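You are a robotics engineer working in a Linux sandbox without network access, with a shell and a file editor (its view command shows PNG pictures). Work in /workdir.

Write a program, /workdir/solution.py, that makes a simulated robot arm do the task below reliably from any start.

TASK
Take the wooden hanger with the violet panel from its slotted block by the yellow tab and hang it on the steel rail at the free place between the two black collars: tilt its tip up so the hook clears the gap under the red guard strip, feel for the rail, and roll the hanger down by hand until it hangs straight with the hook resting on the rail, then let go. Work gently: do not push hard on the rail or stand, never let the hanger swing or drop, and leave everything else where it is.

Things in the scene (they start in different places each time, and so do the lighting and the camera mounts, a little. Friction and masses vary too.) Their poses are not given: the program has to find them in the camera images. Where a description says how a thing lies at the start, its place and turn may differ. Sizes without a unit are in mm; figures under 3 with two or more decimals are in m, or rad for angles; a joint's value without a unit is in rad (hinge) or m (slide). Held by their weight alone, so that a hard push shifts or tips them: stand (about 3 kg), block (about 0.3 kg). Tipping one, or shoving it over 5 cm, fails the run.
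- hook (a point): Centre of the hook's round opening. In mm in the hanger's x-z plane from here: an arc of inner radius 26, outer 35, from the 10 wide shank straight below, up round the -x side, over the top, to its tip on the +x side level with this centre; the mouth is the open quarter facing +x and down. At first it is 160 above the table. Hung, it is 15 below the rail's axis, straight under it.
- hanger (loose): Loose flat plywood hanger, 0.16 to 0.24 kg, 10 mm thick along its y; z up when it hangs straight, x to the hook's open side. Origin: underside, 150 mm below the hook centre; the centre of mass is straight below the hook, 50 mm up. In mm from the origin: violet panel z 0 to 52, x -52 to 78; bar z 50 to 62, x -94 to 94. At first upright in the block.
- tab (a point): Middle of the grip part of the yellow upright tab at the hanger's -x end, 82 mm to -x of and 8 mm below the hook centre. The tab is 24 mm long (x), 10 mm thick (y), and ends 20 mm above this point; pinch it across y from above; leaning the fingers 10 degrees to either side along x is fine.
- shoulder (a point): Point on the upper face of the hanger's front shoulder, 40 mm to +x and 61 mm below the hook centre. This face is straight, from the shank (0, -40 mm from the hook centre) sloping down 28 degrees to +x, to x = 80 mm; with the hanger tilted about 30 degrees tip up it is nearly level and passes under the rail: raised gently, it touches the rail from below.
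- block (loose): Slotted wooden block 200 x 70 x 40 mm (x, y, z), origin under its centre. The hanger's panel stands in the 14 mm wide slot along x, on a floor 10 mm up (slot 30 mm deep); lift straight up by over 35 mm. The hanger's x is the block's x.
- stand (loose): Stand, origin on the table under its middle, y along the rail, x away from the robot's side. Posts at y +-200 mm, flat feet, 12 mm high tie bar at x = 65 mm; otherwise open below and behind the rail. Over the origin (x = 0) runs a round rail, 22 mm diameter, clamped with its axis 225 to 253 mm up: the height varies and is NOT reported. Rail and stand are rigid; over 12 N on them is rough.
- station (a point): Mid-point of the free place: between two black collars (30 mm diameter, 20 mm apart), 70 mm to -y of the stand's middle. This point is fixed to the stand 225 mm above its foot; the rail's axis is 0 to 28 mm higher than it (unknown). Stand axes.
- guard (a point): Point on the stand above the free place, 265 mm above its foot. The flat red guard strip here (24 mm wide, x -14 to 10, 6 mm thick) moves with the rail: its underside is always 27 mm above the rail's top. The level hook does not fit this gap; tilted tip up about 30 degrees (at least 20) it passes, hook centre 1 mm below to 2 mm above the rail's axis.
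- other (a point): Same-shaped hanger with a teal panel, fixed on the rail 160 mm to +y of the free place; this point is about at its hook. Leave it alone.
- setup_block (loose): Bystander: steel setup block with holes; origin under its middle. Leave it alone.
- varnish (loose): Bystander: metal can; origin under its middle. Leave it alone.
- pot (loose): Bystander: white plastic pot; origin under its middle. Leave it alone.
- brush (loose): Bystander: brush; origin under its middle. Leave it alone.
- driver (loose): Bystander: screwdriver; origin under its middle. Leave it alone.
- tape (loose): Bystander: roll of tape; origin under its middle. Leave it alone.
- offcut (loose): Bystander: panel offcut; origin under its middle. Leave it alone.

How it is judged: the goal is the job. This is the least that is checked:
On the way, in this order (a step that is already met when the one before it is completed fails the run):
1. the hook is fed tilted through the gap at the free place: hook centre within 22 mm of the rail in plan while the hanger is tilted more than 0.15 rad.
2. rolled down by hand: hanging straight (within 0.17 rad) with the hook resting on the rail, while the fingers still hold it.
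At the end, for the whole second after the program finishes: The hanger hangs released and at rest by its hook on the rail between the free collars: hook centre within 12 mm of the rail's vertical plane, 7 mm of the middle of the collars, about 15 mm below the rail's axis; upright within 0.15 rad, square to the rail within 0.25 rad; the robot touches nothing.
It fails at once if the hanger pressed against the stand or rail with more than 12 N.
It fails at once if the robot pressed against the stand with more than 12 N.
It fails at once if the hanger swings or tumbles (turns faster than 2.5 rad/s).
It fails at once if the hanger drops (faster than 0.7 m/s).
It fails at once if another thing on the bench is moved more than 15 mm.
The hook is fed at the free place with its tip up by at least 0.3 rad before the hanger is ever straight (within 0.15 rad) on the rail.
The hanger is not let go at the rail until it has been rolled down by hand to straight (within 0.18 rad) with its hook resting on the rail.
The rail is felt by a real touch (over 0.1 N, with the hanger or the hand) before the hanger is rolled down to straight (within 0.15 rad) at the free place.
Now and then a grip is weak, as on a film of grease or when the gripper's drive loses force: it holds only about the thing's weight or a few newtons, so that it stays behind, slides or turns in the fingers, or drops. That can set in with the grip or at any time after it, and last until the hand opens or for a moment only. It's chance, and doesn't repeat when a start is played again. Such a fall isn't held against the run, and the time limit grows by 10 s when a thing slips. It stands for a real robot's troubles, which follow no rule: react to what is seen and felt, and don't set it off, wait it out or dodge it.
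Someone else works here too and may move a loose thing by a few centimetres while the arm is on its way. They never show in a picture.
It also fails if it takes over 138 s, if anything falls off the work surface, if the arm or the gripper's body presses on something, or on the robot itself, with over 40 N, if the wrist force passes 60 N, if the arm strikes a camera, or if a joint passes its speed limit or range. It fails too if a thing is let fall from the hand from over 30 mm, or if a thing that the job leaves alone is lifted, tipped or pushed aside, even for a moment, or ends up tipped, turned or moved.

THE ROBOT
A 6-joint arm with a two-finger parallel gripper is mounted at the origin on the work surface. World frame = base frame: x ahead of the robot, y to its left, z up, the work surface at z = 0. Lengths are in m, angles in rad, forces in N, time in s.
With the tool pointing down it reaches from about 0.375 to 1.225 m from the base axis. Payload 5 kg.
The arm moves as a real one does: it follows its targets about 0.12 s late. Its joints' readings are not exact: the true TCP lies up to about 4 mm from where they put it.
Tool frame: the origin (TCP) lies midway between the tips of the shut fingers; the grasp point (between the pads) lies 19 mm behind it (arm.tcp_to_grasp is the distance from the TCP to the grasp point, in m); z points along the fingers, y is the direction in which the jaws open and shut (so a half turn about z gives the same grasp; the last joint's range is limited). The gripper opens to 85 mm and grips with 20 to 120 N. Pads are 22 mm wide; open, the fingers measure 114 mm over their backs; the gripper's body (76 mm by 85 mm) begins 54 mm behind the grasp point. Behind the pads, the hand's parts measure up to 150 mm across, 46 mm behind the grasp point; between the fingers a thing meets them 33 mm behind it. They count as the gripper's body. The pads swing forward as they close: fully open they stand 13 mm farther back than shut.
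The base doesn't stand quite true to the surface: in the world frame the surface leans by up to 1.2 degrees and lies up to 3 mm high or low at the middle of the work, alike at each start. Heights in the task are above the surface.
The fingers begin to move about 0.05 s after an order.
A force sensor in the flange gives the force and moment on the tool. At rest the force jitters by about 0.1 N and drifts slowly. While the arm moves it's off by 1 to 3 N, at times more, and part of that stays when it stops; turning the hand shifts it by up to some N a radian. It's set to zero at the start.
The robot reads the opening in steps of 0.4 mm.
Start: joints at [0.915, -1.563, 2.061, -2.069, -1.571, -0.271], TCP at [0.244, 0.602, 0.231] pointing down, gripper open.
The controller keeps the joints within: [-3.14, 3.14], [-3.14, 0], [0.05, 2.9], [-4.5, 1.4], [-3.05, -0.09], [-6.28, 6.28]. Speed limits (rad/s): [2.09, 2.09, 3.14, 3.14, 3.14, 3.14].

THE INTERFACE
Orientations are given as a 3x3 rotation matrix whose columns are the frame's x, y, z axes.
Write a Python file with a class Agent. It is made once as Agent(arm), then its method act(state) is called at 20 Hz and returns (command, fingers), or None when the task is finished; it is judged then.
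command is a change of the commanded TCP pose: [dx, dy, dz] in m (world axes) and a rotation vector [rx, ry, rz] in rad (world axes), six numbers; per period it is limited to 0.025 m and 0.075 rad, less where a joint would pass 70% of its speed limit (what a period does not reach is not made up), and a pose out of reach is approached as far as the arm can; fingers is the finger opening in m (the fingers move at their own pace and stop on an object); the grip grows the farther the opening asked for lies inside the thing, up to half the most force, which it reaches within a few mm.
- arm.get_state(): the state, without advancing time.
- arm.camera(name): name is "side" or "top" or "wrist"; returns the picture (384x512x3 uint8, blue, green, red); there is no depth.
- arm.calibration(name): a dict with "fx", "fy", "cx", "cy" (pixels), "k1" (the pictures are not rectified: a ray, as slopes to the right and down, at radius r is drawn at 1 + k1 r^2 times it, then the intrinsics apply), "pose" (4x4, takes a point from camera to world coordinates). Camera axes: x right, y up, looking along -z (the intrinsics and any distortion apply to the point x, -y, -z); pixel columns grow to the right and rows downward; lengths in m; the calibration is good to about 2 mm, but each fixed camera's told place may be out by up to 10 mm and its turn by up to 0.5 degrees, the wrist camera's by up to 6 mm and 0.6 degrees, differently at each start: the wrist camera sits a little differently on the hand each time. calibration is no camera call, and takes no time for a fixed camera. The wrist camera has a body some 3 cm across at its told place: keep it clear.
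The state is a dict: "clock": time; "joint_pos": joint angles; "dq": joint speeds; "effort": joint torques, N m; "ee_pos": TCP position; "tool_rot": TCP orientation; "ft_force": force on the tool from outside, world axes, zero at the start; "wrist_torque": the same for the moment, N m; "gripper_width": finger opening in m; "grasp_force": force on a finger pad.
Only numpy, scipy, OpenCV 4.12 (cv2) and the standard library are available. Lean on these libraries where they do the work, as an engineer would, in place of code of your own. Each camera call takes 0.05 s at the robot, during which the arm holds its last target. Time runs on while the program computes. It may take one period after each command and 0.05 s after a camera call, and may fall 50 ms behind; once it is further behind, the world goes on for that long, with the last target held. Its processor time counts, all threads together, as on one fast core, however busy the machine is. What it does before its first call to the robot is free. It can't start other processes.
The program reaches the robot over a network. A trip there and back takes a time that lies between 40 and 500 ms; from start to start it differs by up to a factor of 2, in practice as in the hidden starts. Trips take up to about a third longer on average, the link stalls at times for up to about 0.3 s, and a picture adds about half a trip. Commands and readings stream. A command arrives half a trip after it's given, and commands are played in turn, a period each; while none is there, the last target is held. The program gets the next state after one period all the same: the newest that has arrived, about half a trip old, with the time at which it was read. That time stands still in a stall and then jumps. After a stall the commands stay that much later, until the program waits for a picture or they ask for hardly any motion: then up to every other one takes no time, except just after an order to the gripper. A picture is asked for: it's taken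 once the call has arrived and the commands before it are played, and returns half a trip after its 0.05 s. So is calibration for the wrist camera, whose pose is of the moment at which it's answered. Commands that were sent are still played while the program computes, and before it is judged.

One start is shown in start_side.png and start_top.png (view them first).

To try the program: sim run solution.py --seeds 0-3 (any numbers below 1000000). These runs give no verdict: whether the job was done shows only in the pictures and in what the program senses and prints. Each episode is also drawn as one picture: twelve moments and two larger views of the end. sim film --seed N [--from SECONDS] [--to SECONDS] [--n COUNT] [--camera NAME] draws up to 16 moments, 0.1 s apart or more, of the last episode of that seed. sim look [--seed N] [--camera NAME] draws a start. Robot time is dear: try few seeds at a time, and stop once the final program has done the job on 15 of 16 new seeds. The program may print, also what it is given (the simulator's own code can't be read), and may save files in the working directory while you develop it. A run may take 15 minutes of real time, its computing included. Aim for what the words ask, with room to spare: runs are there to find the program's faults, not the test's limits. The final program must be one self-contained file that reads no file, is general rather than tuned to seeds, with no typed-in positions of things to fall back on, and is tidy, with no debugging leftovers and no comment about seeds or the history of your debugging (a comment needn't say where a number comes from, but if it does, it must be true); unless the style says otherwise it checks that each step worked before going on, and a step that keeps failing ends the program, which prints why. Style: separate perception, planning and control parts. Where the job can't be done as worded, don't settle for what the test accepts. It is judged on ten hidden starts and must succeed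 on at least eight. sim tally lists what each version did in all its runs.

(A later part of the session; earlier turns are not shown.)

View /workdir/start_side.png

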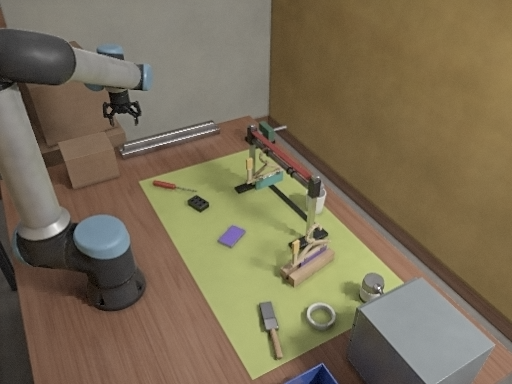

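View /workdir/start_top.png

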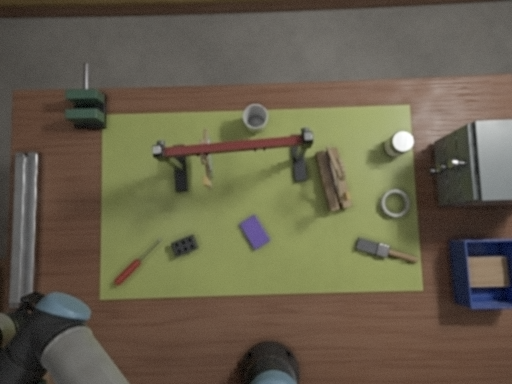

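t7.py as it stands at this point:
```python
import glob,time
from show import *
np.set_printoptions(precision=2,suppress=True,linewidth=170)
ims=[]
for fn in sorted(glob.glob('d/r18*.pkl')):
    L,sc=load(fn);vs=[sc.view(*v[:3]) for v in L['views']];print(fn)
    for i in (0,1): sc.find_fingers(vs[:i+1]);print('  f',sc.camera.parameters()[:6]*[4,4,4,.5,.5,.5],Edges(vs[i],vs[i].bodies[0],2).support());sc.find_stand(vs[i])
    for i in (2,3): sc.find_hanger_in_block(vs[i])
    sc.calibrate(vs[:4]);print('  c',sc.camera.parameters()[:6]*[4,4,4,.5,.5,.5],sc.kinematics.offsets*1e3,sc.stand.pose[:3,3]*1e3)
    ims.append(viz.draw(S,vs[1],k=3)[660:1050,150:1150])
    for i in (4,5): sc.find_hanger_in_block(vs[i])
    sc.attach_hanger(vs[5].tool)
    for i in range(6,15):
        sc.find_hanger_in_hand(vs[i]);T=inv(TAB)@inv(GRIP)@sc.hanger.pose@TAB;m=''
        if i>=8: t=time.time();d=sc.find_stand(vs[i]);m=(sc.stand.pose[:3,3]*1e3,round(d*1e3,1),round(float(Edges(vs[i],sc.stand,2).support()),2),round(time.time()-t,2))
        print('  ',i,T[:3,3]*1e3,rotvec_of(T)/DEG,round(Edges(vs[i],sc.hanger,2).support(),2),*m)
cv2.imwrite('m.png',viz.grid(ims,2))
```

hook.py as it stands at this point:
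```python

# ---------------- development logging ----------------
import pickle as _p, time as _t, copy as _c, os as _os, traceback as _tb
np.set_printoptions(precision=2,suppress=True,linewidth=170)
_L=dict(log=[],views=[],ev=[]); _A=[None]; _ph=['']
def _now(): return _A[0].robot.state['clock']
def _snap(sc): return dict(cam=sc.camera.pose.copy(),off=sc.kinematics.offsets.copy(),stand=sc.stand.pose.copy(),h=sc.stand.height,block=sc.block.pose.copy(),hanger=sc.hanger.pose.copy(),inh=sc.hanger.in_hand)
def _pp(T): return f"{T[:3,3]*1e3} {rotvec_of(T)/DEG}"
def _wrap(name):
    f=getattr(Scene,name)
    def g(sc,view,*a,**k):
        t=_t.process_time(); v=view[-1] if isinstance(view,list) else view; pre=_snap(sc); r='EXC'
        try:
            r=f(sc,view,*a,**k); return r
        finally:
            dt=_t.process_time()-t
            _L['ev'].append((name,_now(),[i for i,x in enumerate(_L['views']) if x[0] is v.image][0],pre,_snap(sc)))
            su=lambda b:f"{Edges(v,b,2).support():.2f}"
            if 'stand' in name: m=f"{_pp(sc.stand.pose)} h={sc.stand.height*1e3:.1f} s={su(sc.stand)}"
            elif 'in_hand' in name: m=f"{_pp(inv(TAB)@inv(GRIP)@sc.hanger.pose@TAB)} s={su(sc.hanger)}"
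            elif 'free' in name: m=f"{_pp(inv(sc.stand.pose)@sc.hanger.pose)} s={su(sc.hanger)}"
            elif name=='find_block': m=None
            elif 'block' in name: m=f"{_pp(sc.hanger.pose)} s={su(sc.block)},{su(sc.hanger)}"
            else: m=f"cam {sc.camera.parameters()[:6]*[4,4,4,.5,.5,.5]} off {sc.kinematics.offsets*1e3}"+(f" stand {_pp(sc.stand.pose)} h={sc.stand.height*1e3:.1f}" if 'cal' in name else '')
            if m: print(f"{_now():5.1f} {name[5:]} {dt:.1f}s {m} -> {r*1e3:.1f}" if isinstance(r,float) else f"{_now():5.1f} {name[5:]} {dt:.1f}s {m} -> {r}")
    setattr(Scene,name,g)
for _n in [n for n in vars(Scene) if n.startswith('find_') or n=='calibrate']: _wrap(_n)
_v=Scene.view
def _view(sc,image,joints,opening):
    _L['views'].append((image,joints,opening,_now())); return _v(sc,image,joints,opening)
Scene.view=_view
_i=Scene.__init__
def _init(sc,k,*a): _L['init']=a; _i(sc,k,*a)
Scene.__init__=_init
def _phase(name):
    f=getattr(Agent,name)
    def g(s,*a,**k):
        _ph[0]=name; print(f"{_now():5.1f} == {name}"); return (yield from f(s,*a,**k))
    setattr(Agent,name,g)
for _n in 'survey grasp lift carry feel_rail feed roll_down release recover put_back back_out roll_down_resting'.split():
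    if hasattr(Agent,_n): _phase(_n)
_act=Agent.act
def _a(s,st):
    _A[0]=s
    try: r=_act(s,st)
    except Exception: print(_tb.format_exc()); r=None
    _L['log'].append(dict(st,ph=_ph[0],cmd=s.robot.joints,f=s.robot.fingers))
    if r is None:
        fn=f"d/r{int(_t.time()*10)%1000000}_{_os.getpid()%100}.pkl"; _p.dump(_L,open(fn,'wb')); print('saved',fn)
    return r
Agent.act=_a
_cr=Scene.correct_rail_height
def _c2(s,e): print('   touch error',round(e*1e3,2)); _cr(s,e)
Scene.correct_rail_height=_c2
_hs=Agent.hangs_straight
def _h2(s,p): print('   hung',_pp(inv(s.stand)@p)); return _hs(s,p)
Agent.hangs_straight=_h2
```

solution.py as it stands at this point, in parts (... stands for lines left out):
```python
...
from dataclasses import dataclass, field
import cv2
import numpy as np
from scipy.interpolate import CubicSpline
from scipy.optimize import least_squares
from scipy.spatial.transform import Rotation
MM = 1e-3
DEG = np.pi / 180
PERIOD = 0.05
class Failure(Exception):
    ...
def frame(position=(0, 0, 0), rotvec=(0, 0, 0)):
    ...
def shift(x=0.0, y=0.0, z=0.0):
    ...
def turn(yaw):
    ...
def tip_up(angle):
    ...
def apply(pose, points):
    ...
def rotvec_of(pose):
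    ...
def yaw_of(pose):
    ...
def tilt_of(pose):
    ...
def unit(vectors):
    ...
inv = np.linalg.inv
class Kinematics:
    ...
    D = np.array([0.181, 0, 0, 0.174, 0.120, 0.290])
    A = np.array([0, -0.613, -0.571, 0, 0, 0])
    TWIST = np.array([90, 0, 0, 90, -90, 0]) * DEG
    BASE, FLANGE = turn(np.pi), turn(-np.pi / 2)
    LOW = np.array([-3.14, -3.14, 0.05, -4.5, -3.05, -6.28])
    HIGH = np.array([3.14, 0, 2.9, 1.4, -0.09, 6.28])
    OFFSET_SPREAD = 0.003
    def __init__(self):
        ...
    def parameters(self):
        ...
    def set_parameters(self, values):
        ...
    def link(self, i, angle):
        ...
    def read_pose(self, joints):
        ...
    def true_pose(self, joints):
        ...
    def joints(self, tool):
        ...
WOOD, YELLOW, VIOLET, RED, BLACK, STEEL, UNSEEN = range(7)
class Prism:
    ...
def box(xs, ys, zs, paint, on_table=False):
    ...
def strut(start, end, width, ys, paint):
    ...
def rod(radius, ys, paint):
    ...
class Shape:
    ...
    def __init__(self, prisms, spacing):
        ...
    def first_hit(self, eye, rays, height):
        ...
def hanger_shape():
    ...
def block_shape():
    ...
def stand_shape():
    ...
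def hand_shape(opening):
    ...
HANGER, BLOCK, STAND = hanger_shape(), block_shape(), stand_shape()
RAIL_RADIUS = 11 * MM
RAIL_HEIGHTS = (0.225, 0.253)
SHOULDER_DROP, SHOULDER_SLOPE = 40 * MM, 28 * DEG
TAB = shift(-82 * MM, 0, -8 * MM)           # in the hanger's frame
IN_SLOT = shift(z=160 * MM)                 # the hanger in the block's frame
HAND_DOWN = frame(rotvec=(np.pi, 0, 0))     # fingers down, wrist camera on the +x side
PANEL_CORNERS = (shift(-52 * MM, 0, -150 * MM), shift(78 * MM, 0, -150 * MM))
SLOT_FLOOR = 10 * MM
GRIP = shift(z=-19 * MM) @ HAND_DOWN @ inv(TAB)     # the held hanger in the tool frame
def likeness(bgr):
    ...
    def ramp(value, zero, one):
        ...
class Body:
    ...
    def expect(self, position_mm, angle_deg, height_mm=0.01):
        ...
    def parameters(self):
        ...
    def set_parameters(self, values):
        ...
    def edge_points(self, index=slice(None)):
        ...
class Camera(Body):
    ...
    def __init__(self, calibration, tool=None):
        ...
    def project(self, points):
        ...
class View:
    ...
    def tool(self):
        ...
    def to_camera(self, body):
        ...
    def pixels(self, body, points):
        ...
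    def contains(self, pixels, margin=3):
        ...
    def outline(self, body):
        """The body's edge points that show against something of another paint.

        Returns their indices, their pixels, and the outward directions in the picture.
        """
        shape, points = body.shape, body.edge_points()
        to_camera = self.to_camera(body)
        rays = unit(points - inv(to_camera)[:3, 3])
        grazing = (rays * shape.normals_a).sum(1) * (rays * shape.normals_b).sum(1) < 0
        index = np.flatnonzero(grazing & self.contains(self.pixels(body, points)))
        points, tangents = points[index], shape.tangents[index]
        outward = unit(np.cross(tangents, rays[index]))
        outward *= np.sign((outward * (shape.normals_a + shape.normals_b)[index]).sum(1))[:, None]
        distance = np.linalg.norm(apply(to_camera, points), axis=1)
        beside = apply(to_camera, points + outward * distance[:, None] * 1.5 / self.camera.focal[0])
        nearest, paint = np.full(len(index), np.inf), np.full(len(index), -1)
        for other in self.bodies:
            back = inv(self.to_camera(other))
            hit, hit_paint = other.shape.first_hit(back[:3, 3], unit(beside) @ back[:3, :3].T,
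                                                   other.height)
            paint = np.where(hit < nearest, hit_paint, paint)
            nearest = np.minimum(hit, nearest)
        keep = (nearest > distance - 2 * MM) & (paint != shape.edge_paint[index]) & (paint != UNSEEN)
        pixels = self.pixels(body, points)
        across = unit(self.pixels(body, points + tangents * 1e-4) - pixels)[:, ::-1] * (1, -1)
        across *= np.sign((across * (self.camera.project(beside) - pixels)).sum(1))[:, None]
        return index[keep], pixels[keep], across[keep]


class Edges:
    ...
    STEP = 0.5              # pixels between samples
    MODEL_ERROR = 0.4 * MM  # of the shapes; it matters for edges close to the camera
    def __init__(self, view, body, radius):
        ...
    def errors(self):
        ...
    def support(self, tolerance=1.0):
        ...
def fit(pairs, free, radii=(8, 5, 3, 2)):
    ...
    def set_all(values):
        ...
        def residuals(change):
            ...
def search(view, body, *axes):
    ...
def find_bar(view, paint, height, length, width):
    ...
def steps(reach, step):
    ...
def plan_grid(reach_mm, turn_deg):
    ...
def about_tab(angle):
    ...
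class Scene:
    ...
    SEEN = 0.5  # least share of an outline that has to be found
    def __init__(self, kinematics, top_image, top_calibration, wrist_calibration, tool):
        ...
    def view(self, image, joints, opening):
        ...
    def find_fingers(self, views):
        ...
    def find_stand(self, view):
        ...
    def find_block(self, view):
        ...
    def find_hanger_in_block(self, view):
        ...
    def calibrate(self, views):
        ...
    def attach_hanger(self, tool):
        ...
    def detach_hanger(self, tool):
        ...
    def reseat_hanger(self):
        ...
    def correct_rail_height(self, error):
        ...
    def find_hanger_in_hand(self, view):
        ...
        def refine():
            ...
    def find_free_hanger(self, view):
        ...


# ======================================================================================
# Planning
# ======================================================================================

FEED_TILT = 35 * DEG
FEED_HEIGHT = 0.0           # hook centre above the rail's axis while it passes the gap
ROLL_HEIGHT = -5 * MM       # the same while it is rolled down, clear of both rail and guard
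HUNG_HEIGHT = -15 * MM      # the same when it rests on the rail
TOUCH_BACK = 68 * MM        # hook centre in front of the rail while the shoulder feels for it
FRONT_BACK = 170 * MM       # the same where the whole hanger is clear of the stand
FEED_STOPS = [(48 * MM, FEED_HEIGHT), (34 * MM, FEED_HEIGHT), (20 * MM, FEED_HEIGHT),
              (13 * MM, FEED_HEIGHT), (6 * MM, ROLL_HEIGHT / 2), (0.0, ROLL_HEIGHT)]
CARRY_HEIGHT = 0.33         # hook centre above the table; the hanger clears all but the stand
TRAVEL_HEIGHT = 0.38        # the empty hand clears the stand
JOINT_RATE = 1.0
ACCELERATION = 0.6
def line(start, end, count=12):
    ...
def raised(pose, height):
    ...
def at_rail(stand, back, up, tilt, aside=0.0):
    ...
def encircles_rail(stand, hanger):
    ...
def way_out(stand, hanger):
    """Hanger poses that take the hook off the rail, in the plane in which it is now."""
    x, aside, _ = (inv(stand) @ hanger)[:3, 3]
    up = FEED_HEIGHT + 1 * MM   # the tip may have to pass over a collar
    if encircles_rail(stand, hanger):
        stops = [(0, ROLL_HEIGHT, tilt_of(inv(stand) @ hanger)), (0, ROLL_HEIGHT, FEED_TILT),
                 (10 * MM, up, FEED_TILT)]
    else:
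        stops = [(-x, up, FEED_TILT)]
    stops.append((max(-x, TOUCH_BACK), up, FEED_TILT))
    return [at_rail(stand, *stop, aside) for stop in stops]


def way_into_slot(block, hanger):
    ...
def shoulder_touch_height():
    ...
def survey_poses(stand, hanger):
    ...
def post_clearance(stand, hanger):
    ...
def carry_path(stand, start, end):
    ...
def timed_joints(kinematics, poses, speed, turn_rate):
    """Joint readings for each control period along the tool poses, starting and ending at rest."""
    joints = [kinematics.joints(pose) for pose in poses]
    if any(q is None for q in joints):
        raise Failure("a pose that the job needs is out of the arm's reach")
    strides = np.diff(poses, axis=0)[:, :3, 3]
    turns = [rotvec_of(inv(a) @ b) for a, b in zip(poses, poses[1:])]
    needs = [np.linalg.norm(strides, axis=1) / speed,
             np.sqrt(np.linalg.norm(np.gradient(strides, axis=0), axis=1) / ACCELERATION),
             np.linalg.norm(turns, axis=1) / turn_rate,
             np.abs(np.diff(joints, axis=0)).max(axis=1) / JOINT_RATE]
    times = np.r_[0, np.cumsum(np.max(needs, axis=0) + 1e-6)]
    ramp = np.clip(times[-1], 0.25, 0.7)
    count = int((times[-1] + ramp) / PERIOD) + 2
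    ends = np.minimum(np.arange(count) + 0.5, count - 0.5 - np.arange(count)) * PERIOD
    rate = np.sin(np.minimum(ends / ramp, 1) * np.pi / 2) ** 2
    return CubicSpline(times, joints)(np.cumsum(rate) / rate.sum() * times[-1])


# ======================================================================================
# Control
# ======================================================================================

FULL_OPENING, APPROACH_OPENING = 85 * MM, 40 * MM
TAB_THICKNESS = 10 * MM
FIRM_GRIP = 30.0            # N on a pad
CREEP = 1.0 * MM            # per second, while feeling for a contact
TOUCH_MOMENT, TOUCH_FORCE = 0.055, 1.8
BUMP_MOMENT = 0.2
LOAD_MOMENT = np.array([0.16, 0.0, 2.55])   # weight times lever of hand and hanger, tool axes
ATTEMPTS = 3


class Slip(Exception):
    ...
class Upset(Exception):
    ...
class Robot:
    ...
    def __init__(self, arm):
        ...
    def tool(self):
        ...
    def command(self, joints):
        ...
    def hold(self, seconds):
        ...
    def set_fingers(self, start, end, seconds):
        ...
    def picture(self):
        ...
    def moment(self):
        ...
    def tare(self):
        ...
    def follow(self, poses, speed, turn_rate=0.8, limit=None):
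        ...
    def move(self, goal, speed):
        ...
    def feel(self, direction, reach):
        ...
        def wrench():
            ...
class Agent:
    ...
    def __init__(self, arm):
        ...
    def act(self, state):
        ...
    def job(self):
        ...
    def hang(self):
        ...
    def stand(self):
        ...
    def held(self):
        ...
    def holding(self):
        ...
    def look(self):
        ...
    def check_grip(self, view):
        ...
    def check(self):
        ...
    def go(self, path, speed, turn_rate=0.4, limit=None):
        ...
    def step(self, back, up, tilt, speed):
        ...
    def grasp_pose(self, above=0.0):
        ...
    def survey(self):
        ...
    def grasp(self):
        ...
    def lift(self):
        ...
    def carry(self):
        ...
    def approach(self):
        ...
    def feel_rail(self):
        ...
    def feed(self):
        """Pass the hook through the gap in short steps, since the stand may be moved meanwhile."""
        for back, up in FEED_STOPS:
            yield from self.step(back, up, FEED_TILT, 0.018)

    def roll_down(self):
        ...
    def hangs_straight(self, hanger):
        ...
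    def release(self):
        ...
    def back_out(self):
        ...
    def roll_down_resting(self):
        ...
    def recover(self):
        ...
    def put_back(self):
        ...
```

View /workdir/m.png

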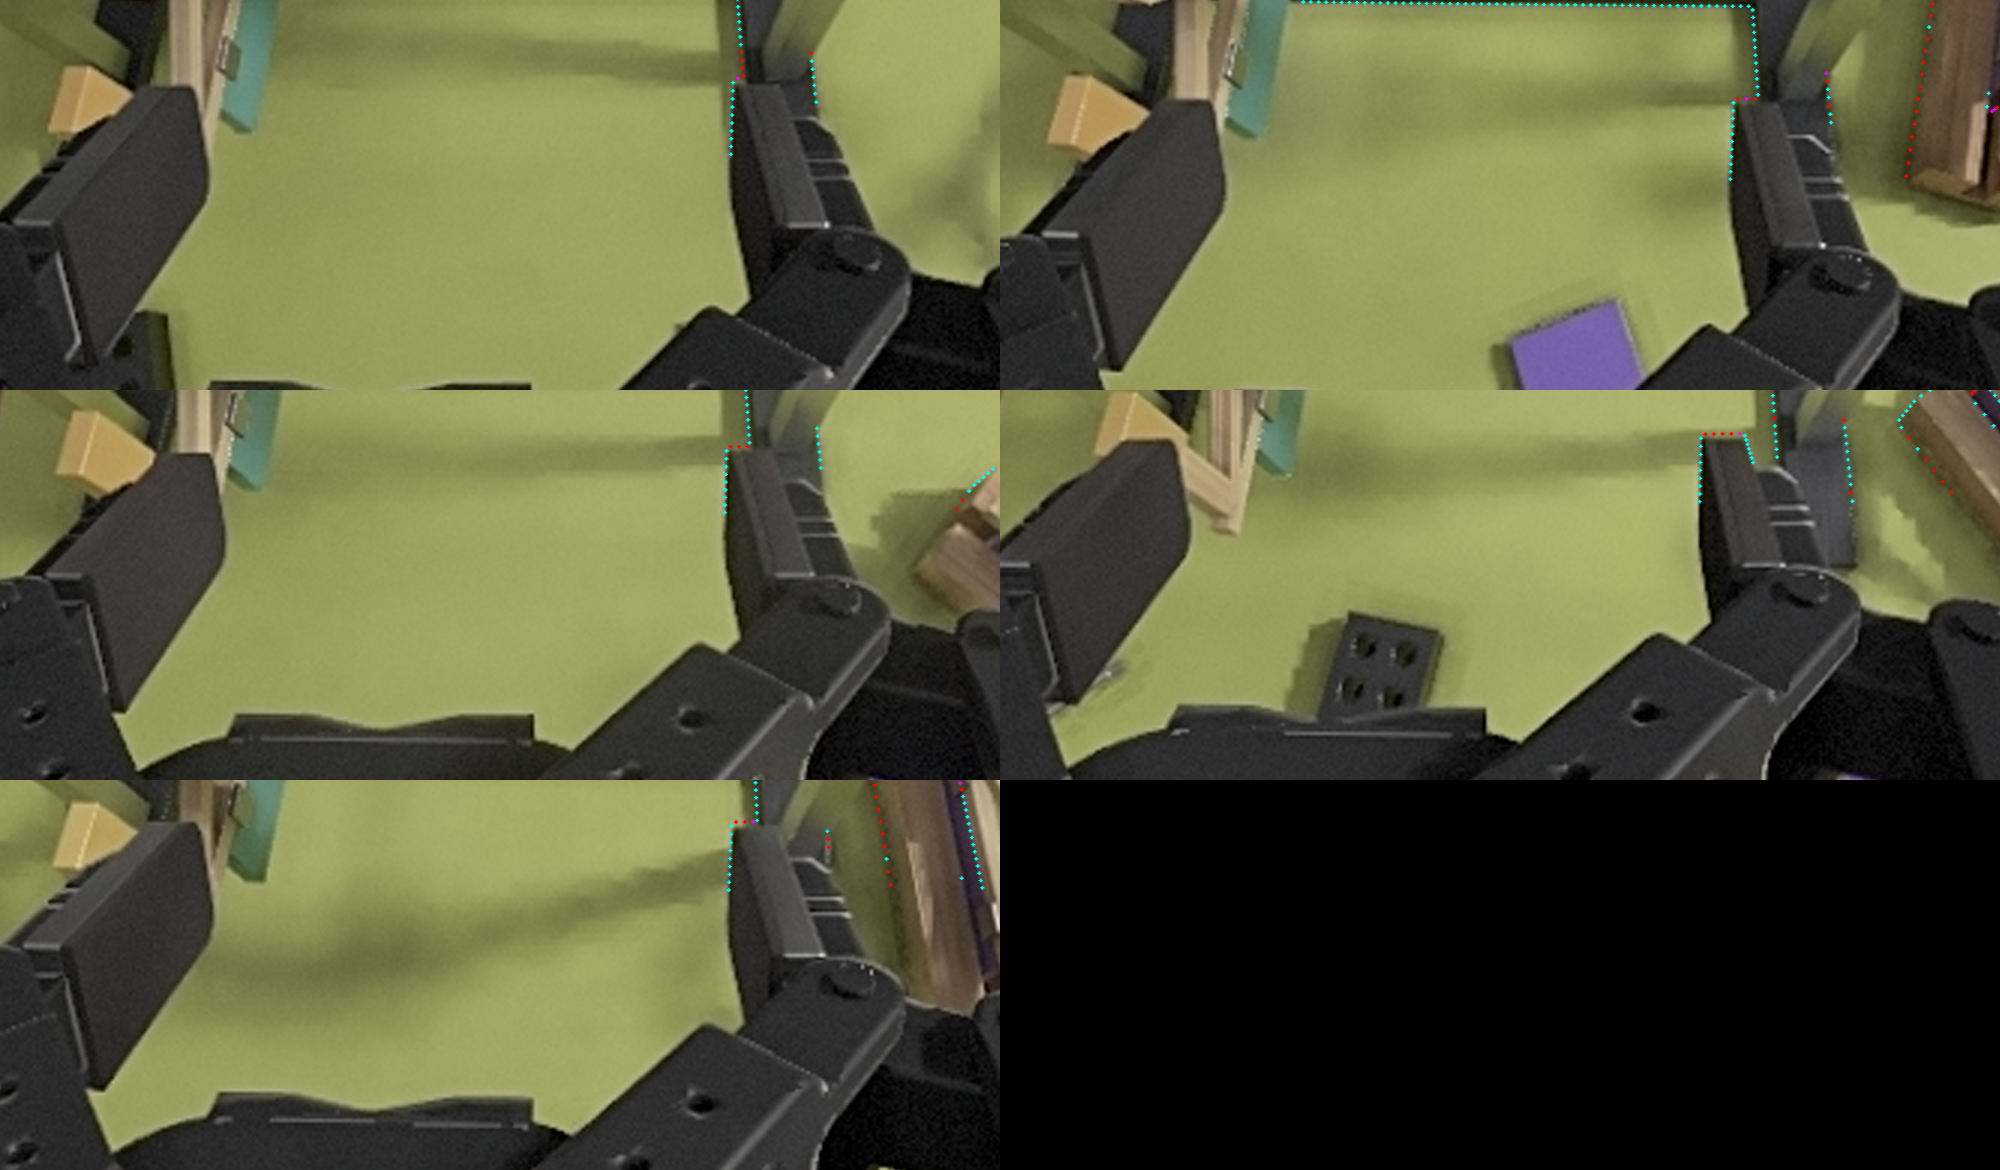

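```bash
cd /workdir; python3 - <<'E'
s=open('solution.py').read()
a="        keep = (nearest > distance - 2 * MM) & (paint != shape.edge_paint[index]) & (paint != UNSEEN)\n"
assert a in s
s=s.replace(a,'''        keep = ((nearest > distance + np.where(paint == UNSEEN, 40 * MM, -2 * MM))
                & (paint != shape.edge_paint[index]))
''')
open('solution.py','w').write(s)
E
OMP_NUM_THREADS=1 python3 t7.py | grep -E "^  (f|c)|^   (6|9) "; sh go.sh 2; sh go.sh 33
```

```text
  f [-1.22  2.82 -2.05  0.12  0.03 -0.15] 0.8222222222222222
  f [-1.09  2.82 -2.02  0.12  0.06 -0.17] 0.8285714285714286
  c [-0.87  1.76 -1.84  0.23 -0.   -0.94] [ 0.48  2.32  1.73  2.74 -1.89  1.63] [617.96 107.13 229.52]
   6 [2.83 0.26 0.14] [-0.21  0.38 -0.45] 0.86
   9 [ 2.66  0.01 -0.64] [ 0.01  0.13 -0.38] 0.88 [605.44 127.53 229.83] 0.3 0.95 0.12
  f [-1.6   6.33  2.85  0.21  0.22  0.22] 0.8666666666666667
  f [-1.54  6.32  2.86  0.23  0.23  0.21] 0.8611111111111112
  c [-0.84  6.13  2.69  0.07  0.36 -0.42] [ 0.32 -0.54  2.42  4.07 -1.35  2.98] [572.15 -12.21 244.67]
   6 [-0.98  0.01 -0.66] [-0.15  0.14 -0.38] 0.91
   9 [-0.82 -0.22 -0.74] [ 0.01  0.12 -0.29] 0.9 [572.42 -13.   244.66] 0.3 0.88 0.14
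  f [-0.83  0.45  4.61 -0.01  0.12 -0.15] 1.0
  f [-0.69  0.39  4.57  0.    0.15 -0.19] 0.9428571428571428
  c [ 0.05 -0.83  4.94  0.19  0.25 -1.14] [ 0.27  1.09  0.92  2.79 -1.05  2.61] [668.06 178.13 245.45]
   6 [ 2.78 -0.36 -0.58] [ 0.02 -0.23 -0.23] 0.95
   9 [ 3.23 -0.09  0.1 ] [ 0.02  0.36 -0.4 ] 0.88 [667.84 177.09 245.44] 0.4 0.99 0.13
  f [ 3.22 -2.13  0.94 -0.07 -0.09 -0.02] 1.0
  f [ 3.32 -2.13  1.03 -0.06 -0.06 -0.04] 0.9523809523809523
  c [ 4.09 -2.71  1.28 -0.13  0.07 -1.01] [ 0.36  2.16  1.09  2.64 -1.53  2.67] [583.66 161.99 244.76]
   6 [ 0.26 -0.24 -0.8 ] [-0.02  0.19 -0.35] 0.96
   9 [ 0.43 -0.1  -0.6 ] [ 0.02  0.21 -0.42] 0.92 [552.13 146.5  245.23] 0.2 0.99 0.12
  f [-1.22 -2.64 -0.21 -0.1   0.09  0.24] 0.8571428571428571
  f [-1.14 -2.77 -0.35 -0.08  0.13  0.35] 0.8205128205128205
  c [-1.21 -3.24  0.05 -0.14 -0.02 -0.41] [ 0.52  0.76  2.43  2.16 -1.83  1.46] [630.86  37.19 243.55]
   6 [-1.17 -0.17 -1.07] [-0.07  0.03 -0.29] 0.97
   9 [-1.07 -0.27 -0.09] [-0.02  0.78 -0.29] 0.85 [631.03  36.1  243.54] 0.5 0.96 0.13
seed 2: ran (104.17 s, 7.02 s of it while the program computed)
  peaks (forces smoothed over 0.04 s; joint_speed as a share of its limit): {'wrist_N': 3.44, 'joint_speed': 0.38}; upsets: ['stand was moved 19 mm at 60.3 s']
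  printed:
      0.0 == survey
      5.3 fingers 0.0s cam [-1.62  6.34  2.82  0.21  0.22  0.22] off [0. 0. 0. 0. 0. 0.] -> None
      5.3 stand 0.2s [576.45 -14.15 244.39] [ 0.32  0.34 -6.26] h=237.8 s=0.82 -> 7.1
      7.8 fingers 0.0s cam [-1.55  6.33  2.83  0.23  0.24  0.22] off [0. 0. 0. 0. 0. 0.] -> None
      7.8 stand 0.2s [576.92 -13.49 244.88] [-0.68  0.6  -6.52] h=242.0 s=0.90 -> 0.9
     10.8 hanger_in_block 0.2s [ 578.51 -271.89  162.8 ] [ -0.36   0.07 -22.35] s=0.89,0.96 -> 12.4
     14.3 hanger_in_block 0.2s [ 577.5  -270.03  165.16] [ -0.19   0.07 -22.21] s=0.97,0.92 -> 3.1
     14.3 rate 0.9s cam [-0.84  6.09  2.68  0.08  0.36 -0.43] off [ 0.32 -0.71  2.62  3.98 -1.38  2.89] stand [572.07 -12.28 244.59] [ 0.21  0.84 -7.08] h=241.4 -> None
     14.3 == grasp
     16.9 hanger_in_block 0.2s [ 574.46 -269.65  162.42] [  0.08   0.82 -23.16] s=0.96,0.87 -> 0.3
     19.0 hanger_in_block 0.1s [ 574.68 -269.72  162.45] [  0.19   0.8  -23.06] s=0.96,0.90 -> 0.3
     21.0 hanger_in_hand 0.0s [-0.12 -0.11 -1.  ] [-0.13 -0.09 -0.35] s=0.89 -> True
     21.0 == lift
     23.5 hanger_in_hand 0.0s [ 0.08 -0.09 -0.78] [-0.12  0.01 -0.37] s=0.89 -> True
     24.8 == carry
     28.5 hanger_in_hand 0.0s [ 0.07 -0.46 -0.37] [ 0.02  0.25 -0.15] s=0.88 -> True
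     33.0 hanger_in_hand 0.0s [ 0.17 -0.46 -0.33] [-0.03  0.38 -0.2 ] s=0.94 -> True
     33.0 stand 0.2s [572.54 -13.02 244.58] [ 0.21  0.84 -7.08] h=241.4 s=0.98 -> 0.9
     36.3 hanger_in_hand 0.0s [ 0.27 -0.24 -0.82] [ 0.02  0.03 -0.33] s=0.90 -> True
     36.3 stand 0.2s [572.28 -12.87 244.58] [ 0.21  0.84 -7.08] h=241.4 s=0.90 -> 0.3
     36.3 == feel_rail
     39.0 hanger_in_hand 0.0s [ 0.25 -0.23 -0.89] [ 0.02  0.01 -0.33] s=0.89 -> True
     39.0 stand 0.2s [572.27 -12.53 244.58] [ 0.2   0.84 -7.09] h=241.4 s=0.72 -> 0.3
     49.3 hanger_in_hand 0.0s [ 0.25 -0.28 -0.77] [ 0.06  0.08 -0.28] s=0.85 -> True
     49.3 stand 0.2s [572.31 -12.85 244.58] [ 0.2   0.84 -7.03] h=241.4 s=0.91 -> 0.3
       touch error 1.99
     49.3 == feed
     52.1 hanger_in_hand 0.0s [ 0.27 -0.17 -0.7 ] [-0.04  0.14 -0.42] s=0.88 -> True
     52.1 stand 0.1s [572.12 -12.77 246.57] [ 0.2   0.84 -7.08] h=243.4 s=0.89 -> 0.2
     54.7 hanger_in_hand 0.0s [ 0.25 -0.2  -0.93] [-0.03  0.03 -0.37] s=0.85 -> True
     54.7 stand 0.1s [571.83 -12.64 246.57] [ 0.2   0.83 -7.12] h=243.4 s=0.87 -> 0.3
     57.2 hanger_in_hand 0.0s [ 0.19 -0.4  -0.6 ] [ 0.14  0.28 -0.1 ] s=0.84 -> True
     57.2 stand 0.1s [571.53 -12.68 246.56] [ 0.2   0.81 -7.14] h=243.4 s=0.88 -> 0.3
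     59.0 hanger_in_hand 0.0s [ 0.22 -0.39 -0.46] [ 0.2   0.29 -0.13] s=0.83 -> True
     59.0 stand 0.2s [571.59 -12.69 246.55] [ 0.19  0.8  -7.13] h=243.4 s=0.88 -> 0.1
     60.9 hanger_in_hand 0.0s [ 0.18 -0.51 -0.54] [ 0.26  0.3  -0.  ] s=0.84 -> True
     60.9 stand 0.2s [580.57   4.03 246.49] [ 0.19  0.79 -7.14] h=243.4 s=0.89 -> 19.0
    Backing out: the stand has been moved
     60.9 == back_out
     68.4 hanger_in_hand 0.0s [ 0.28 -0.32 -0.77] [ 0.07  0.07 -0.26] s=0.87 -> True
     68.4 stand 0.2s [581.06   3.9  246.48] [ 0.19  0.79 -7.07] h=243.4 s=0.95 -> 0.5
     68.4 == feed
     71.3 hanger_in_hand 0.0s [ 0.28 -0.2  -0.7 ] [-0.02  0.13 -0.39] s=0.88 -> True
     71.3 stand 0.2s [580.84   4.04 246.48] [ 0.19  0.78 -7.11] h=243.4 s=0.89 -> 0.3
     73.8 hanger_in_hand 0.0s [ 0.26 -0.2  -0.86] [-0.04  0.05 -0.37] s=0.85 -> True
     73.8 stand 0.1s [580.64   4.09 246.48] [ 0.19  0.78 -7.1 ] h=243.4 s=0.88 -> 0.2
     76.3 hanger_in_hand 0.0s [ 0.24 -0.43 -0.42] [ 0.18  0.36 -0.08] s=0.83 -> True
     76.3 stand 0.2s [580.59   4.06 246.48] [ 0.19  0.77 -7.13] h=243.4 s=0.88 -> 0.1
     78.3 hanger_in_hand 0.0s [ 0.2  -0.37 -0.39] [ 0.18  0.36 -0.17] s=0.85 -> True
     78.3 stand 0.2s [580.57   4.03 246.47] [ 0.18  0.77 -7.13] h=243.4 s=0.90 -> 0.0
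     80.2 hanger_in_hand 0.0s [ 0.21 -0.45 -0.6 ] [ 0.28  0.21 -0.04] s=0.87 -> True
     80.2 stand 0.2s [580.55   4.01 246.48] [ 0.18  0.77 -7.12] h=243.4 s=0.90 -> 0.0
     81.9 hanger_in_hand 0.0s [ 0.22 -0.47 -0.49] [0.33 0.26 0.01] s=0.87 -> True
     81.9 stand 0.1s [580.57   3.97 246.48] [ 0.18  0.77 -7.11] h=243.4 s=0.90 -> 0.0
     81.9 == roll_down
     85.2 hanger_in_hand 0.0s [ 0.02 -0.28 -0.69] [ 0.    0.15 -0.28] s=0.90 -> True
     85.2 stand 0.2s [581.1    4.74 246.47] [ 0.18  0.76 -7.07] h=243.4 s=0.76 -> 0.9
     87.4 hanger_in_hand 0.0s [ 0.02 -0.21 -0.59] [-0.04  0.2  -0.32] s=0.89 -> True
     87.4 stand 0.2s [581.06   4.27 246.47] [ 0.18  0.77 -7.08] h=243.4 s=0.75 -> 0.5
     95.9 hanger_in_hand 0.0s [-0.02 -0.16 -0.56] [-0.07  0.16 -0.32] s=0.89 -> True
     95.9 stand 0.2s [581.05   4.47 246.47] [ 0.18  0.77 -7.11] h=243.4 s=0.75 -> 0.2
       hung [ -0.09   0.36 -17.12] [-0.07  0.02 -0.02]
     95.9 == release
    100.4 stand 0.2s [580.67   3.93 246.46] [ 0.18  0.76 -7.06] h=243.4 s=0.86 -> 0.7
    100.4 free_hanger 0.0s [  0.77   0.5  -16.99] [-0.47  0.08 -0.73] s=0.71 -> True
    101.4 stand 0.2s [580.66   3.93 246.46] [ 0.18  0.76 -7.05] h=243.4 s=0.86 -> 0.0
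    101.4 free_hanger 0.0s [  0.68   0.57 -16.87] [-0.42  0.05 -0.63] s=0.74 -> True
    102.4 stand 0.2s [580.62   3.95 246.45] [ 0.18  0.75 -7.05] h=243.4 s=0.86 -> 0.0
    102.4 free_hanger 0.0s [  0.72   0.48 -16.8 ] [-0.48  0.03 -0.71] s=0.73 -> True
       hung [  0.72   0.48 -16.8 ] [-0.48  0.03 -0.71]
    The hanger hangs at the free place.
    saved d/r190719_89.pkl
seed 2 drawn, picture: /workdir/pics/film_8_2.png
1 run
seed 33: ran (88.82 s, 5.76 s of it while the program computed)
  peaks (forces smoothed over 0.04 s; joint_speed as a share of its limit): {'wrist_N': 3.17, 'joint_speed': 0.34}; upsets: ['stand was moved 18 mm at 50.0 s']
  printed:
      0.0 == survey
      5.5 fingers 0.0s cam [-1.23 -2.63 -0.19 -0.1   0.09  0.24] off [0. 0. 0. 0. 0. 0.] -> None
      5.5 stand 0.2s [634.49  37.68 242.85] [ 0.57  0.61 -3.55] h=236.9 s=0.89 -> 4.6
      8.1 fingers 0.0s cam [-1.15 -2.74 -0.33 -0.08  0.13  0.35] off [0. 0. 0. 0. 0. 0.] -> None
      8.1 stand 0.2s [635.11  37.38 244.03] [ 0.03  1.13 -3.44] h=237.4 s=0.86 -> 1.4
     11.2 hanger_in_block 0.2s [ 589.44 -183.1   162.77] [ 0.61  0.29 -0.34] s=0.95,0.95 -> 12.7
     14.8 hanger_in_block 0.2s [ 587.56 -183.21  161.74] [ 0.4   0.33 -0.29] s=0.97,0.92 -> 2.1
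     14.8 rate 0.9s cam [-1.23 -3.07  0.08 -0.17 -0.02 -0.38] off [ 0.53  0.84  2.56  2.07 -1.87  1.98] stand [630.84  37.23 243.48] [ 0.27  1.04 -4.25] h=240.8 -> None
     14.8 == grasp
     17.3 hanger_in_block 0.2s [ 586.25 -183.89  161.65] [ 0.3   0.92 -1.07] s=0.91,0.87 -> 0.4
     19.6 hanger_in_block 0.1s [ 586.51 -183.81  161.66] [ 0.32  0.92 -0.98] s=0.82,0.91 -> 0.3
     21.6 hanger_in_hand 0.0s [ 0.46 -0.33 -1.54] [-0.12 -0.4  -0.24] s=0.94 -> True
     21.6 == lift
     24.2 hanger_in_hand 0.0s [ 0.18 -0.12 -0.79] [-0.09  0.05 -0.33] s=0.95 -> True
     25.5 == carry
     28.8 hanger_in_hand 0.0s [ 0.3  -0.07 -0.46] [-0.06  0.34 -0.45] s=0.92 -> True
     33.4 hanger_in_hand 0.0s [ 0.53 -0.15 -0.49] [-0.02  0.28 -0.34] s=0.85 -> True
     33.4 stand 0.1s [628.2   36.29 243.52] [ 0.27  1.04 -4.39] h=240.8 s=0.92 -> 2.8
     36.7 hanger_in_hand 0.0s [ 0.44 -0.25  0.22] [-0.04  0.79 -0.32] s=0.87 -> True
     36.7 stand 0.2s [630.59  36.25 243.48] [ 0.28  1.04 -3.9 ] h=240.8 s=0.75 -> 2.4
     36.7 == feel_rail
     39.4 hanger_in_hand 0.0s [ 0.42 -0.32  0.35] [-0.02  0.87 -0.26] s=0.82 -> True
     39.4 stand 0.2s [631.07  36.33 243.47] [ 0.27  1.05 -4.23] h=240.8 s=0.88 -> 0.5
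     47.9 hanger_in_hand 0.0s [ 0.42 -0.31  0.38] [-0.03  0.9  -0.28] s=0.81 -> True
     47.9 stand 0.1s [631.02  36.22 243.47] [ 0.27  1.05 -4.29] h=240.8 s=0.93 -> 0.1
       touch error 0.32
     47.9 == feed
     50.9 hanger_in_hand 0.0s [ 0.43 -0.33  0.31] [-0.04  0.83 -0.26] s=0.81 -> True
     50.9 stand 0.2s [649.16  38.97 243.48] [ 0.27  1.05 -4.22] h=241.1 s=0.95 -> 18.3
    Backing out: the stand has been moved
     50.9 == back_out
     53.2 hanger_in_hand 0.0s [ 0.47 -0.28  0.36] [-0.06  0.88 -0.3 ] s=0.82 -> True
     53.2 stand 0.2s [649.06  39.02 243.48] [ 0.27  1.05 -4.2 ] h=241.1 s=0.82 -> 0.1
     53.2 == feed
     56.1 hanger_in_hand 0.0s [ 0.53 -0.09 -0.1 ] [-0.06  0.53 -0.4 ] s=0.83 -> True
     56.1 stand 0.1s [649.41  39.15 243.48] [ 0.27  1.05 -4.23] h=241.1 s=0.79 -> 0.4
     58.7 hanger_in_hand 0.0s [ 0.53 -0.07 -0.21] [-0.04  0.5  -0.37] s=0.90 -> True
     58.7 stand 0.1s [649.19  39.17 243.49] [ 0.27  1.06 -4.28] h=241.1 s=0.85 -> 0.2
     61.4 hanger_in_hand 0.0s [ 0.43 -0.39 -0.08] [ 0.19  0.57 -0.04] s=0.94 -> True
     61.4 stand 0.2s [649.2   39.18 243.49] [ 0.26  1.06 -4.28] h=241.1 s=0.83 -> 0.0
     63.3 hanger_in_hand 0.0s [ 0.45 -0.44 -0.09] [ 0.2   0.54 -0.01] s=0.93 -> True
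     63.3 stand 0.2s [649.32  39.28 243.5 ] [ 0.26  1.07 -4.29] h=241.1 s=0.79 -> 0.2
     65.3 hanger_in_hand 0.0s [ 0.41 -0.45 -0.09] [ 0.18  0.52 -0.04] s=0.92 -> True
     65.3 stand 0.2s [649.31  39.32 243.52] [ 0.25  1.08 -4.25] h=241.1 s=0.87 -> 0.0
     67.1 hanger_in_hand 0.0s [ 0.39 -0.48 -0.39] [ 0.17  0.28 -0.05] s=0.91 -> True
     67.1 stand 0.2s [649.3   39.29 243.53] [ 0.24  1.08 -4.28] h=241.1 s=0.85 -> 0.0
     67.1 == roll_down
     70.5 hanger_in_hand 0.0s [ 0.57 -0.35  0.12] [0.11 0.38 0.03] s=0.82 -> True
     70.5 stand 0.2s [649.34  39.27 243.53] [ 0.24  1.07 -4.46] h=241.1 s=0.81 -> 0.0
     73.0 hanger_in_hand 0.0s [ 0.68 -0.45  0.29] [0.17 0.41 0.18] s=0.85 -> True
     73.0 stand 0.1s [649.17  39.69 243.53] [ 0.25  1.06 -4.06] h=241.1 s=0.96 -> 0.5
     80.3 hanger_in_hand 0.0s [ 0.51 -0.45 -0.08] [0.2  0.17 0.17] s=0.84 -> True
     80.3 stand 0.1s [649.22  39.53 243.53] [ 0.25  1.06 -4.19] h=241.1 s=0.95 -> 0.2
       hung [  0.01  -0.14 -15.86] [ 0.09 -0.21 -0.13]
     80.3 == release
     84.8 stand 0.2s [649.16  39.85 243.52] [ 0.24  1.05 -4.27] h=241.1 s=0.88 -> 0.3
     84.8 free_hanger 0.0s [ -0.05  -0.76 -15.75] [-0.16  0.37 -0.49] s=0.82 -> True
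     86.0 stand 0.2s [649.17  39.84 243.51] [ 0.24  1.04 -4.29] h=241.1 s=0.88 -> 0.0
     86.0 free_hanger 0.0s [  0.03  -0.76 -15.65] [-0.16  0.39 -0.5 ] s=0.84 -> True
     87.1 stand 0.2s [649.18  39.87 243.5 ] [ 0.24  1.03 -4.27] h=241.1 s=0.88 -> 0.0
     87.1 free_hanger 0.0s [ -0.07  -0.8  -15.53] [-0.16  0.3  -0.54] s=0.84 -> True
       hung [ -0.07  -0.8  -15.53] [-0.16  0.3  -0.54]
    The hanger hangs at the free place.
    saved d/r191723_92.pkl
seed 33 drawn, picture: /workdir/pics/film_9_33.png
1 run
```

```bash
cd /workdir; python3 - <<'E'
s=open('solution.py').read()
def rep(a,b):
    global s
    assert s.count(a)==1,(s.count(a),a); s=s.replace(a,b)
rep("    ramp = np.clip(times[-1], 0.25, 0.7)\n","    pace = max(needs[0].sum() * speed / 0.3, needs[2].sum() * turn_rate) / times[-1]\n    ramp = np.clip(min(pace, times[-1]), 0.25, 0.7)\n")
rep("FEED_HEIGHT = 0.0           #","FEED_HEIGHT = -0.5 * MM     #")
rep("up = FEED_HEIGHT + 1 * MM  ","up = FEED_HEIGHT + 1 * MM  ")
rep("CREEP = 1.0 * MM","CREEP = 1.3 * MM")
rep("self.step(back, up, FEED_TILT, 0.018)","self.step(back, up, FEED_TILT, 0.02)")
open('solution.py','w').write(s)
h=open('hook.py').read()
h=h.replace("    if r is None:\n","""    if _ph[0] in('carry','feed','roll_down','back_out') and s.robot.moment_bias.any(): _M[_ph[0]]=max(_M.get(_ph[0],0),round(float(np.linalg.norm(s.robot.moment()-s.robot.moment_bias)),2))
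    if r is None:
        print('   moments',_M,'minsupport',{k:round(float(v),2) for k,v in _S.items()})
""").replace("_L=dict(","_M={};_S={}\n_L=dict(")
h=h.replace("""su=lambda b:f"{Edges(v,b,2).support():.2f}\"""","""def su(b):
                x=Edges(v,b,2).support(); _S[name[5:]]=min(_S.get(name[5:],1),x); return f"{x:.2f}\"""")
open('hook.py','w').write(h)
E
cat > go.sh <<'E'
cat solution.py hook.py $2 > dev.py; sim run dev.py --seeds $1 > last.txt; cat last.txt >> all.txt; grep -vE "^ +[0-9.]+ (fingers|stand|hanger_in|free_h|rate|== (survey|grasp|lift|carry|feel|feed|roll_down$|release))|drawn" last.txt
E
sh go.sh 100-105
```

```text
seed 100: ran (75.07 s, 5.42 s of it while the program computed)
  peaks (forces smoothed over 0.04 s; joint_speed as a share of its limit): {'wrist_N': 3.64, 'joint_speed': 0.47}
  printed:
       touch error 0.94
       hung [ -0.2    0.06 -17.13] [-0.02 -0.13 -0.01]
       hung [  0.15  -0.54 -16.57] [ 0.02  1.04 -0.48]
    The hanger hangs at the free place.
       moments {'carry': 0.12, 'feed': 0.04, 'roll_down': 0.17} minsupport {'stand': 0.78, 'hanger_in_block': 0.85, 'hanger_in_hand': 0.79, 'free_hanger': 0.84}
    saved d/r192839_72.pkl
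seed 101: ran (76.74 s, 5.54 s of it while the program computed)
  peaks (forces smoothed over 0.04 s; joint_speed as a share of its limit): {'wrist_N': 4.06, 'joint_speed': 0.34}
  printed:
       touch error -1.75
       hung [ -0.02   0.   -14.35] [ 0.01 -0.18  0.02]
       hung [ -1.41  -0.68 -14.08] [0.25 0.18 0.29]
    The hanger hangs at the free place.
       moments {'carry': 0.17, 'feed': 0.06, 'roll_down': 0.25} minsupport {'stand': 0.58, 'hanger_in_block': 0.89, 'hanger_in_hand': 0.83, 'free_hanger': 0.84}
    saved d/r192863_73.pkl
seed 102: ran (81.78 s, 5.67 s of it while the program computed)
  peaks (forces smoothed over 0.04 s; joint_speed as a share of its limit): {'wrist_N': 4.21, 'joint_speed': 0.44}; upsets: ['stand was moved 26 mm at 34.5 s']
  printed:
    Backing out: the stand has been moved
     36.2 == back_out
       touch error 0.6
       hung [  0.07   0.1  -16.74] [ 0.04 -0.15  0.11]
       hung [ -0.06  -0.75 -16.78] [ 0.1   1.52 -0.31]
    The hanger hangs at the free place.
       moments {'carry': 0.18, 'back_out': 0.2, 'feed': 0.04, 'roll_down': 0.19} minsupport {'stand': 0.8, 'hanger_in_block': 0.87, 'hanger_in_hand': 0.72, 'free_hanger': 0.8}
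    saved d/r192907_76.pkl
seed 103: ran (74.19 s, 5.67 s of it while the program computed)
  peaks (forces smoothed over 0.04 s; joint_speed as a share of its limit): {'wrist_N': 3.37, 'joint_speed': 0.3}; upsets: ['stand was moved 18 mm at 31.0 s']
  printed:
    Backing out: the stand has been moved
     32.8 == back_out
       touch error 0.65
       hung [ -0.3    0.31 -16.54] [ 0.01 -0.    0.06]
       hung [  0.63  -0.31 -16.6 ] [-0.39  0.98 -0.8 ]
    The hanger hangs at the free place.
       moments {'carry': 0.15, 'back_out': 0.16, 'feed': 0.11, 'roll_down': 0.14} minsupport {'stand': 0.76, 'hanger_in_block': 0.85, 'hanger_in_hand': 0.84, 'free_hanger': 0.76}
    saved d/r192858_74.pkl
seed 104: ran (77.85 s, 5.62 s of it while the program computed)
  peaks (forces smoothed over 0.04 s; joint_speed as a share of its limit): {'wrist_N': 4.08, 'joint_speed': 0.47}
  printed:
       touch error 1.38
       hung [ -0.22  -0.07 -16.92] [ 0.05 -0.25  0.07]
       hung [  0.12  -0.04 -16.56] [0.3  0.11 0.77]
    The hanger hangs at the free place.
       moments {'carry': 0.2, 'feed': 0.05, 'roll_down': 0.2} minsupport {'stand': 0.78, 'hanger_in_block': 0.82, 'hanger_in_hand': 0.82, 'free_hanger': 0.76}
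    saved d/r193709_86.pkl
seed 105: ran (84.61 s, 6.39 s of it while the program computed)
  peaks (forces smoothed over 0.04 s; joint_speed as a share of its limit): {'wrist_N': 4.17, 'joint_speed': 0.44}; upsets: ['stand was moved 29 mm at 48.8 s']
  printed:
       touch error 0.7
    Backing out: the stand has been moved
     49.7 == back_out
       hung [ -0.43  -0.27 -17.72] [-0.02 -0.33 -0.07]
       hung [  0.22  -0.37 -16.93] [ 0.11  1.54 -0.14]
    The hanger hangs at the free place.
       moments {'carry': 0.14, 'feed': 0.09, 'back_out': 0.07, 'roll_down': 0.27} minsupport {'stand': 0.75, 'hanger_in_block': 0.88, 'hanger_in_hand': 0.69, 'free_hanger': 0.81}
    saved d/r193810_62.pkl
6 run
```

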